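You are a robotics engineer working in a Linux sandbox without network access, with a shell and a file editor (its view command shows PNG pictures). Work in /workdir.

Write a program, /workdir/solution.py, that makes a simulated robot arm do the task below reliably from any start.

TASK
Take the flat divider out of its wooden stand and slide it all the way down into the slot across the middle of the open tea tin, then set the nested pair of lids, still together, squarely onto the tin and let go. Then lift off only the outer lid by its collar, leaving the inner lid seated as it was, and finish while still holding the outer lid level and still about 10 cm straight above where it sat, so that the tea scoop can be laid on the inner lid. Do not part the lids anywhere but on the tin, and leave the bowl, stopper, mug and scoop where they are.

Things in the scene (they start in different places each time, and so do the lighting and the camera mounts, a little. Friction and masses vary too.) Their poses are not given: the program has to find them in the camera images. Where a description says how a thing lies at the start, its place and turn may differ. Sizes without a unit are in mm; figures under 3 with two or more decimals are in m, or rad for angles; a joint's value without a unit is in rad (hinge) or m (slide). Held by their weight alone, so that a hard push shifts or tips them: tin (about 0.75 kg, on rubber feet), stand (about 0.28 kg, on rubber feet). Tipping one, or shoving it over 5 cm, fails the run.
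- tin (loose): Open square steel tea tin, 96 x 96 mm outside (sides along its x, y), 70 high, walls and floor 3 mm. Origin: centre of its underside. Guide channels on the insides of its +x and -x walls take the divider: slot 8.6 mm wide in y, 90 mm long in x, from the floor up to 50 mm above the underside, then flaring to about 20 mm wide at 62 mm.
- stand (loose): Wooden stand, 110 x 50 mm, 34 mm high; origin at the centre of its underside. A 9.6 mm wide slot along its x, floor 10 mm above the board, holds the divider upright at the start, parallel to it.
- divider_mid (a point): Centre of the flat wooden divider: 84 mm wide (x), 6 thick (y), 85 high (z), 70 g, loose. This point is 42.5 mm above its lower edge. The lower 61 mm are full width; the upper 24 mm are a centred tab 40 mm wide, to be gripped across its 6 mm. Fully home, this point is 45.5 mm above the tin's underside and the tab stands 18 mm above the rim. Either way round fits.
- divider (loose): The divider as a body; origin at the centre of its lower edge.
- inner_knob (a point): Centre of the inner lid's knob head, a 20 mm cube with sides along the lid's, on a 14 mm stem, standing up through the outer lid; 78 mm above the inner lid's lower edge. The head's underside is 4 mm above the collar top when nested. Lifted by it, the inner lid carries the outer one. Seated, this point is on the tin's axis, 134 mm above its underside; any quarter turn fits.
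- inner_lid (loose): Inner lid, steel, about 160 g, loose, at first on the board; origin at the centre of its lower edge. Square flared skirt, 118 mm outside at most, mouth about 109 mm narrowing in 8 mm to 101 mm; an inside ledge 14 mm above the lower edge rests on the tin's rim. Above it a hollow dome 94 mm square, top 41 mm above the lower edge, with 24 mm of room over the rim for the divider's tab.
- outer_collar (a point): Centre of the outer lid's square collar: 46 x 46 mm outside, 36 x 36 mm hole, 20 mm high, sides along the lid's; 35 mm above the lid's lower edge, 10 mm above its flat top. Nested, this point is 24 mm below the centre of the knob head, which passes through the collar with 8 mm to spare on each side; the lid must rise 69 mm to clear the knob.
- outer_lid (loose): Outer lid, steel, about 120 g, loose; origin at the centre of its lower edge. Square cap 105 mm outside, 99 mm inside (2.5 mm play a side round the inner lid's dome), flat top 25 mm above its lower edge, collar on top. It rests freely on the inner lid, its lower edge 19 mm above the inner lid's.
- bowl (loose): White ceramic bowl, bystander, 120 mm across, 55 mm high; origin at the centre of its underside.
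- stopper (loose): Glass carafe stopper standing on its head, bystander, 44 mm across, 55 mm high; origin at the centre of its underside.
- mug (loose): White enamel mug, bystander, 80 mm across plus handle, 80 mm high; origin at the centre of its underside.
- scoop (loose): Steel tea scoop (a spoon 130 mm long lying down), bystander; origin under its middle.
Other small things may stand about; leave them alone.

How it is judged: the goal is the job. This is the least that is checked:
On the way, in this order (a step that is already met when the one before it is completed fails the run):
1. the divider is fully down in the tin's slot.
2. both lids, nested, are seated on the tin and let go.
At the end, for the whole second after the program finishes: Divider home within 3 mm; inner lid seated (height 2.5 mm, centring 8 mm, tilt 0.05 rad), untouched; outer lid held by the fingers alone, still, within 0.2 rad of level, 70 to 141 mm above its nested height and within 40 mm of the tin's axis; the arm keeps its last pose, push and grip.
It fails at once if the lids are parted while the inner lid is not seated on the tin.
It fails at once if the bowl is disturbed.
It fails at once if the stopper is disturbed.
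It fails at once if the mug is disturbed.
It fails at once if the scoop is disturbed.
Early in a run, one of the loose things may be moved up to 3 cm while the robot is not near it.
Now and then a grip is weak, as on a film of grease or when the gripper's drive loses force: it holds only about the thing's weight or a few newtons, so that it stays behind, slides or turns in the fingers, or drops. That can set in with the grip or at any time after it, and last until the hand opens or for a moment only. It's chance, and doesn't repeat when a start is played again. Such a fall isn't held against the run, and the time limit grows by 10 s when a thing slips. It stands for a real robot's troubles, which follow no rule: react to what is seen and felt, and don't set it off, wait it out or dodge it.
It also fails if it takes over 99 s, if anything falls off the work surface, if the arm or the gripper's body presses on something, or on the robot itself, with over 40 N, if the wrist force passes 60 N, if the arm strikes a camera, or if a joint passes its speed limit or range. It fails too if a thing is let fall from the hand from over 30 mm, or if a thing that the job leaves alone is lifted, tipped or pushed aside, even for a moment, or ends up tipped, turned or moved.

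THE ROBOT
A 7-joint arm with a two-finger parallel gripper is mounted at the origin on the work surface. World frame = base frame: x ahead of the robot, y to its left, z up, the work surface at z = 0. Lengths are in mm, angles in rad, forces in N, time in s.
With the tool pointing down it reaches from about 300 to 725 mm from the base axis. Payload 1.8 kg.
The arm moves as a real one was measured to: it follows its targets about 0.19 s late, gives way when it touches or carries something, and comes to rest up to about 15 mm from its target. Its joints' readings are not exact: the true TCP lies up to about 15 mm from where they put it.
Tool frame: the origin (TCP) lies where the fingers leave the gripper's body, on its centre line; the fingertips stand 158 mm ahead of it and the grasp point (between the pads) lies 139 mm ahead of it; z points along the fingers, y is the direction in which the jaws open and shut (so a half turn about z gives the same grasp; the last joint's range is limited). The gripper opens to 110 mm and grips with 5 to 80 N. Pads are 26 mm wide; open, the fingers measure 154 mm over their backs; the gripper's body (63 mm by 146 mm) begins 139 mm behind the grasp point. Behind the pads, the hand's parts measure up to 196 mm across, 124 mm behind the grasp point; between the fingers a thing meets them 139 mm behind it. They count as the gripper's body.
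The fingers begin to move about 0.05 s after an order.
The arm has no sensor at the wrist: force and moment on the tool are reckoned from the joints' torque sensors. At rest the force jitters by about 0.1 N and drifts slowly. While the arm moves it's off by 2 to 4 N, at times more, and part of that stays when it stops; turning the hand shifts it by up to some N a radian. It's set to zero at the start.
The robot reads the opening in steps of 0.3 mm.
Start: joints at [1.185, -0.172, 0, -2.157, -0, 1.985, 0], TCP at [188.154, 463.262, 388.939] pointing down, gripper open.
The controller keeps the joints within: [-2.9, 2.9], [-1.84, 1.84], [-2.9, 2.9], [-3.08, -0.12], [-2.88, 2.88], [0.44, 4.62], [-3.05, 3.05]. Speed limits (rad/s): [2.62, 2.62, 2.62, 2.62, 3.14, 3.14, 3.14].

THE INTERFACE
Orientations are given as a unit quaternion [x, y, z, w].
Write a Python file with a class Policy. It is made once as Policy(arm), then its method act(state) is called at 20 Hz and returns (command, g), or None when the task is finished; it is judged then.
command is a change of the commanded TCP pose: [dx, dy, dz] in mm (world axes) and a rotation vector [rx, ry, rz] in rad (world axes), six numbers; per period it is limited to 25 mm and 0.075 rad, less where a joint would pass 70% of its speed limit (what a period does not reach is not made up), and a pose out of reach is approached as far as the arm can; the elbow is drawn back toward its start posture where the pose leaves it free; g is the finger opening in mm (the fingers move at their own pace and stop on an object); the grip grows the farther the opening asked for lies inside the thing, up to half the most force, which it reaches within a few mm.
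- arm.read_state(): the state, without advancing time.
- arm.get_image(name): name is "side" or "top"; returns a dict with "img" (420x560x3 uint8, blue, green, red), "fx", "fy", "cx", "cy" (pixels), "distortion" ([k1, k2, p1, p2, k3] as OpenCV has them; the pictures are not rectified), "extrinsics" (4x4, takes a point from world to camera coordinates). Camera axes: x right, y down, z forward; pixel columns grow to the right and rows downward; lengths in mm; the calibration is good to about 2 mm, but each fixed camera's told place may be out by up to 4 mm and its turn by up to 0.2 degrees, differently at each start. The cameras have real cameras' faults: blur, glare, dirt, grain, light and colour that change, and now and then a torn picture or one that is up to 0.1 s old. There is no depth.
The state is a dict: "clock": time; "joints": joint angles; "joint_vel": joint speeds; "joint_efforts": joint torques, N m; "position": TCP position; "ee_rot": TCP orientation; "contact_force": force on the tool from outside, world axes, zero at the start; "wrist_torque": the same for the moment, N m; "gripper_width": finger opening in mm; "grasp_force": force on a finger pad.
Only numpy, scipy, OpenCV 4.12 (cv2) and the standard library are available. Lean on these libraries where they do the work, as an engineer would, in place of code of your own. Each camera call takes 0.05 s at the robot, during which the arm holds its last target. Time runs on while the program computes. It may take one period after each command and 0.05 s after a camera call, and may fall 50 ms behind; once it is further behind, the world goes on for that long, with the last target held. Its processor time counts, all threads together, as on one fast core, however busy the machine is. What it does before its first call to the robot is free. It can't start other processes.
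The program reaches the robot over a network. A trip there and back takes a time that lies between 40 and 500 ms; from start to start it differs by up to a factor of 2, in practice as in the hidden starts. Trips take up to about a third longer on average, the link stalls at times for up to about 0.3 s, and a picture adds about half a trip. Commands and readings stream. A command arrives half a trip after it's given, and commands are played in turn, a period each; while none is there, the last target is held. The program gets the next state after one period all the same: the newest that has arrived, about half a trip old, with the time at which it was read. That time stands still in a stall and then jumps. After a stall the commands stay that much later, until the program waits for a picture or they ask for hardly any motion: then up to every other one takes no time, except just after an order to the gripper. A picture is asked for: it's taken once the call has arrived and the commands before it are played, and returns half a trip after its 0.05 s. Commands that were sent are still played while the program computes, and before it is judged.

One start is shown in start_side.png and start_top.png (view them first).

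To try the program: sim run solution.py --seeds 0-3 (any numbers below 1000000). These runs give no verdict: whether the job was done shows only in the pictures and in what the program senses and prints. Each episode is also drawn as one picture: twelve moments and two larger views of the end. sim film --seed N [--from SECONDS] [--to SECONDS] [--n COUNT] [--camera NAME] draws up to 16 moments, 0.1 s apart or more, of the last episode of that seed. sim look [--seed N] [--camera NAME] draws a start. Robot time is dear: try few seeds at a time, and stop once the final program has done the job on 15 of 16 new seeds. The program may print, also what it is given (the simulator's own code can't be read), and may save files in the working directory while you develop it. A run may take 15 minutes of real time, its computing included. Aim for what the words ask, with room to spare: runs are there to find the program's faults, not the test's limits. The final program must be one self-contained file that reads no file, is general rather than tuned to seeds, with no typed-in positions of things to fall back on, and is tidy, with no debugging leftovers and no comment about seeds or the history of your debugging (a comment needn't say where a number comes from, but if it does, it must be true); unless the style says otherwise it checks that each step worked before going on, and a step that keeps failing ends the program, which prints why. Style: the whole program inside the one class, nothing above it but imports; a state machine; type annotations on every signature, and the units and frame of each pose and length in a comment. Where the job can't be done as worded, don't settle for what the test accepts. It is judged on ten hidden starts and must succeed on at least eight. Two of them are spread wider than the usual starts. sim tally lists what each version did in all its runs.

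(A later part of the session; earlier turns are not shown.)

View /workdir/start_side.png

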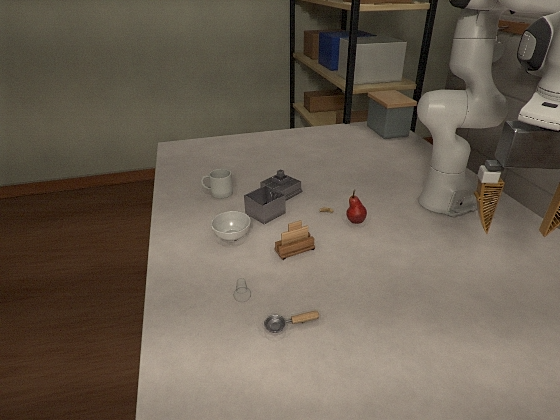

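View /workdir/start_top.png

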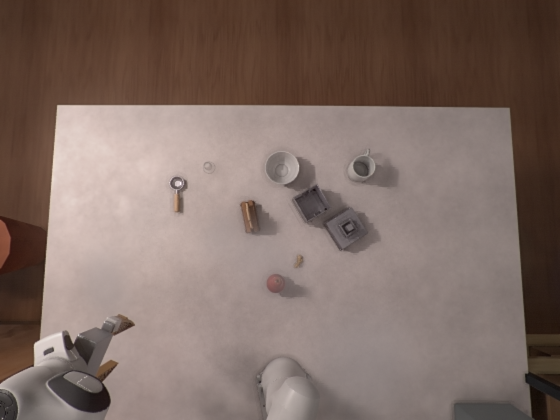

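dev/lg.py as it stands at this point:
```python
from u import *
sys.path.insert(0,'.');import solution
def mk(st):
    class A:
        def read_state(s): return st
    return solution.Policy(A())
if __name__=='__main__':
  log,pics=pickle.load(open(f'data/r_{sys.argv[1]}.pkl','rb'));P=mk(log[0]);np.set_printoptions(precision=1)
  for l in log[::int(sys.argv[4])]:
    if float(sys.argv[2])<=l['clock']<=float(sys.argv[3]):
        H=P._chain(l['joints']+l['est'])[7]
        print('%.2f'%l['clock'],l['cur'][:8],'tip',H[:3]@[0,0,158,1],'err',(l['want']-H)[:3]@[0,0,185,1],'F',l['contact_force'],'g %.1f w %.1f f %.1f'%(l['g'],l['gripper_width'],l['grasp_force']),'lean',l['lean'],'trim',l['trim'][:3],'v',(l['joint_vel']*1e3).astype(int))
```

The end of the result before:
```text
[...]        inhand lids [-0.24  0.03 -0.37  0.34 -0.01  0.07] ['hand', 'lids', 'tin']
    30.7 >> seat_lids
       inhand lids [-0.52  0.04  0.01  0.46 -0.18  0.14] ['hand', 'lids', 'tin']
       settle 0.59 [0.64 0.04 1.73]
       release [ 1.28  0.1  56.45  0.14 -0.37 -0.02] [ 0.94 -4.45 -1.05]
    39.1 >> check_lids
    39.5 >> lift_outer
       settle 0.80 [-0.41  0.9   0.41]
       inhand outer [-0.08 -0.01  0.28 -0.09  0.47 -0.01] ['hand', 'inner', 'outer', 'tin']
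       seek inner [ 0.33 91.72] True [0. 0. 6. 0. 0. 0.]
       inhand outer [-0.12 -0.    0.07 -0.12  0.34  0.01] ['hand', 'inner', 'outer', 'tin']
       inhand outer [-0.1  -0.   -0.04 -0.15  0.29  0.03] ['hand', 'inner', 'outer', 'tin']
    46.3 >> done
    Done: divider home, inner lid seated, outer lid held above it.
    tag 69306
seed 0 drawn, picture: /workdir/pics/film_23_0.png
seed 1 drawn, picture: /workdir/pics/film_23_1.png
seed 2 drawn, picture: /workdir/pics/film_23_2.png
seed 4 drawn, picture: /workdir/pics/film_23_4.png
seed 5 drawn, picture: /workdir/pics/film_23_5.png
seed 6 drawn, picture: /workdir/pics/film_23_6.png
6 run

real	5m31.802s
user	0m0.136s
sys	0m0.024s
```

```bash
cd /workdir; cat > dev/ov.py <<'E'
from lg import *
def restore(d,post=False):
    P=mk(d['state']);P.est,P.cov,P.anchors,P.held=d['est'].copy(),d['cov'].copy(),dict(d['anchors']),d['held']
    if post and 'post' in d: P.est,P.anchors,P.held=d['post']
    return P,P._view(d['name'],d)
def draw(P,v,at,k=4,h=60,dots=True):
    c=P._project(v,at);M=np.array([[k,0,k*(h-c[0])],[0,k,k*(h-c[1])]]);im=cv2.warpAffine(v['img'],M,(2*h*k,2*h*k),flags=cv2.INTER_CUBIC);y=30
    for n in ['hand',*P.anchors]*dots:
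        pose=P._where(n);e=P._visible(n,pose,v)
        if not len(e['points']):continue
        for p,o in zip(P._project(v,P._apply(pose,e['points'])),e['outline']): cv2.circle(im,tuple(int(round(x)) for x in M@np.r_[p,1]),1,(0,255,0) if o else (255,255,0),-1)
        a=P._match(n,e,pose,v,0);b=P._match(n,e,pose,v,3);cv2.putText(im,'%s %.2f %.2f %s %d'%(n,a[0],b[0],b[1],a[2]),(4,y),0,.45,(0,0,255),1);y+=15
    return im
def sheet(A,n=4,f='z.png'):
    A=A+[A[0]*0]*(-len(A)%n);cv2.imwrite(f,np.vstack([np.hstack(A[i:i+n]) for i in range(0,len(A),n)]))
if __name__=='__main__':
    A=[]
    for a in sys.argv[1:]:
        tag,t=a.split(':');pics=pickle.load(open(f'data/r_{tag}.pkl','rb'))[1]
        d=min([p for p in pics if p['name']==('top' if t[-1]=='t' else 'side')],key=lambda p:abs(p['state']['clock']-float(t.rstrip('t'))))
        P,v=restore(d);im=draw(P,v,P._hand()[:3]@[0,0,170,1]);cv2.putText(im,'%s %.1f %s'%(tag,d['state']['clock'],d['cur']),(4,14),0,.5,(0,0,0),1);A.append(im)
    sheet(A)
E
python3 dev/ov.py 25639:43 25639:39 00508:44.4 00508:52 85720:13 85720:10 78192:25 78192:31 69306:45 67798:38.5 69306:39.3 67798:16; python3 dev/lg.py 85720 12 16 2 | sed 's/lean.*//'; for x in "25639 10.5 13.4" "00508 11.5 14" "85720 50.5 52.5"; do python3 dev/lg.py $x 2 | sed 's/lean.*//' | grep -v 'f 0.0'; echo; done
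```

View /workdir/z.png

```text
12.02 pick_div tip [618.9 215.   61.8] err [-0.2 -0.1  1.1] F [-4.1  1.2  0.5] g 0.0 w 4.1 f 40.0 
12.12 pick_div tip [618.9 215.   61.8] err [-0.   0.   1.1] F [-4.   1.1  0.5] g 0.0 w 4.1 f 40.0 
12.22 pick_div tip [618.9 215.   61.8] err [-0.  -0.   3.9] F [-4.1  1.2  0.6] g 0.0 w 4.1 f 40.0 
12.31 pick_div tip [618.9 215.   61.8] err [-0.   0.   7.5] F [-4.1  1.3  0.5] g 0.0 w 4.1 f 40.0 
12.43 pick_div tip [619.  214.9  61.9] err [-0.   0.  11.1] F [-4.1  1.4  0.1] g 0.0 w 4.1 f 40.0 
12.52 pick_div tip [619.  214.9  62.3] err [-0.   0.1 13.5] F [-4.3  1.5 -0.6] g 0.0 w 4.1 f 40.0 
12.62 pick_div tip [619.5 214.9  64.3] err [-0.5  0.1 12.6] F [-4.3  1.8 -1.1] g 0.0 w 4.1 f 40.0 
12.72 pick_div tip [620.5 215.1  67.7] err [-1.5 -0.1  9.2] F [-5.   1.8 -1.5] g 0.0 w 4.1 f 40.0 
12.82 pick_div tip [621.1 215.3  71.6] err [-2.2 -0.3  5.2] F [-5.1  1.9 -1.7] g 0.0 w 4.1 f 40.0 
12.92 pick_div tip [621.5 215.3  75.2] err [-2.5 -0.4  1.7] F [-4.8  1.8 -1.8] g 0.0 w 4.1 f 40.0 
13.38 pick_div tip [621.2 215.2  78.3] err [-2.2 -0.3 -1.3] F [-4.6  1.6 -1.5] g 0.0 w 4.1 f 40.0 
14.22 insert_d tip [621.2 215.2  78.4] err [-2.2 -0.3 -0.6] F [-4.5  1.6 -1.7] g 0.0 w 4.1 f 40.0 
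14.32 insert_d tip [621.2 215.2  78.4] err [-2.2 -0.3  4.1] F [-4.6  1.5 -1.6] g 0.0 w 5.4 f 8.3 
14.42 insert_d tip [621.2 215.2  78.4] err [-2.2 -0.3 12.7] F [-4.6  1.6 -1.7] g 0.0 w 5.7 f 7.8 
14.52 insert_d tip [621.2 215.2  78.4] err [-2.2 -0.3 24.2] F [-4.6  1.6 -1.6] g 0.0 w 5.7 f 7.8 
14.62 insert_d tip [621.  215.1  78.7] err [-2.  -0.2 37.3] F [-4.5  1.7 -2.1] g 0.0 w 5.7 f 7.8 
14.71 insert_d tip [620.7 215.   80.8] err [-1.7 -0.1 49.5] F [-4.2  1.8 -2.2] g 0.0 w 5.7 f 7.8 
14.82 insert_d tip [620.7 214.9  87.6] err [-1.6  0.1 57. ] F [-4.7  1.5 -2.4] g 0.0 w 5.4 f 7.8 
14.92 insert_d tip [621.  214.8  98.3] err [-1.9  0.1 59.7] F [-5.8  2.8 -2.2] g 0.0 w 5.2 f 7.8 
15.02 insert_d tip [621.3 214.8 112.3] err [-2.3  0.2 57.2] F [-4.9  0.5 -2.2] g 0.0 w 2.4 f 34.6 
15.12 recover tip [621.4 214.7 129.2] err [-2.4  0.2 43.8] F [-5.7  0.  -0.7] g 0.0 w 1.6 f 40.0 
15.22 recover tip [621.3 214.6 143.6] err [-2.3  0.3 34.8] F [-5.   0.9 -2.3] g 0.0 w 1.6 f 40.0 
15.32 recover tip [621.  214.5 158.2] err [-2.4 -1.1 21.3] F [-4.8  1.5 -2.9] g 80.0 w 1.6 f 40.0 
15.42 recover tip [620.7 214.4 169.4] err [ -4.3 -12.5   9.8] F [-4.6  1.1 -1.2] g 80.0 w 1.6 f 40.0 
15.52 recover tip [620.1 214.3 175.9] err [ -7.6 -33.3   3.2] F [-4.7  0.7 -2. ] g 80.0 w 1.6 f 40.0 
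15.62 recover tip [620.1 214.2 179.2] err [-12.9 -61.6   0. ] F [-5.5  0.6 -1.9] g 80.0 w 18.8 f 0.0 
15.72 recover tip [621.  212.8 180.1] err [-20.4 -93.9  -0.3] F [-5.2  2.3 -1.4] g 80.0 w 57.4 f 0.0 
15.82 recover tip [622.7 205.4 179.1] err [ -29.7 -123.5    2.2] F [-5.4  4.4 -1.3] g 80.0 w 77.2 f 0.0 
15.92 recover tip [624.3 188.3 177.5] err [ -39.9 -144.5    6. ] F [-5.6  5.  -1.2] g 80.0 w 79.7 f 0.0 
12.13 pick_div tip [ 588.5 -246.4   62.6] err [-0.8  0.6  0.4] F [-2.4 -1.9  0.9] g 0.0 w 4.4 f 34.8 
12.23 pick_div tip [ 588.5 -246.5   62.6] err [-0.7  0.6  0.4] F [-2.3 -1.9  1. ] g 0.0 w 4.1 f 40.0 
12.33 pick_div tip [ 588.5 -246.5   62.6] err [-0.8  0.6  0.4] F [-2.3 -1.8  0.8] g 0.0 w 5.2 f 16.4 
12.43 pick_div tip [ 588.5 -246.5   62.6] err [-0.8  0.6  0.4] F [-2.4 -2.   1.1] g 10.3 w 6.0 f 2.9 
12.53 pick_div tip [ 588.5 -246.5   62.6] err [-0.8  0.6  0.4] F [-2.4 -1.9  1. ] g 18.8 w 6.0 f 2.8 
12.63 pick_div tip [ 588.5 -246.5   62.6] err [-0.8  0.6  0.4] F [-2.3 -2.   0.9] g 27.4 w 6.0 f 2.7 

12.79 pick_div tip [ 606.3 -304.2   62.4] err [-0.6  0.6  0.6] F [3. 6. 1.] g 0.0 w 4.1 f 40.0 
12.89 pick_div tip [ 606.3 -304.3   62.4] err [-0.6  0.7  0.6] F [3.1 6.2 0.2] g 0.0 w 4.1 f 40.0 
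12.99 pick_div tip [ 606.3 -304.3   62.4] err [-0.6  0.6  0.6] F [3.  6.1 0.4] g 0.0 w 5.7 f 7.7 
13.09 pick_div tip [ 606.3 -304.3   62.4] err [-0.6  0.7  0.6] F [2.9 6.  0.3] g 14.4 w 5.7 f 6.0 
13.20 pick_div tip [ 606.3 -304.3   62.4] err [-0.6  0.7  0.6] F [3.  6.  0.4] g 23.0 w 5.7 f 6.0 
13.30 pick_div tip [ 606.3 -304.3   62.4] err [-0.6  0.7  0.6] F [2.9 6.1 0.5] g 31.7 w 5.7 f 6.0 

51.65 lift_out tip [ 614.6 -234.4  103.5] err [-0.6  1.2 -0.2] F [-2.5 -0.6  1. ] g 31.0 w 43.0 f 40.0 
51.75 lift_out tip [ 614.6 -234.4  103.5] err [-0.6  1.2 -0.2] F [-2.4 -0.7  1. ] g 31.0 w 43.0 f 40.0 
51.85 lift_out tip [ 614.6 -234.4  103.5] err [-0.6  1.2 -0.2] F [-2.4 -0.7  1.2] g 31.0 w 45.7 f 3.9 
51.95 lift_out tip [ 614.6 -234.4  103.5] err [-0.6  1.2 -0.2] F [-2.5 -0.6  1.2] g 31.0 w 45.7 f 3.4 
52.05 lift_out tip [ 614.6 -234.4  103.5] err [-0.6  1.2 -0.2] F [-2.4 -0.6  1.3] g 50.1 w 45.7 f 3.4 
52.15 lift_out tip [ 614.6 -234.4  103.5] err [-0.6  1.2 -0.2] F [-2.4 -0.6  1.1] g 58.8 w 45.7 f 3.4 
52.25 lift_out tip [ 614.6 -234.4  103.5] err [-0.6  1.2 -0.2] F [-2.6 -0.5  1.2] g 67.6 w 45.7 f 3.4
```

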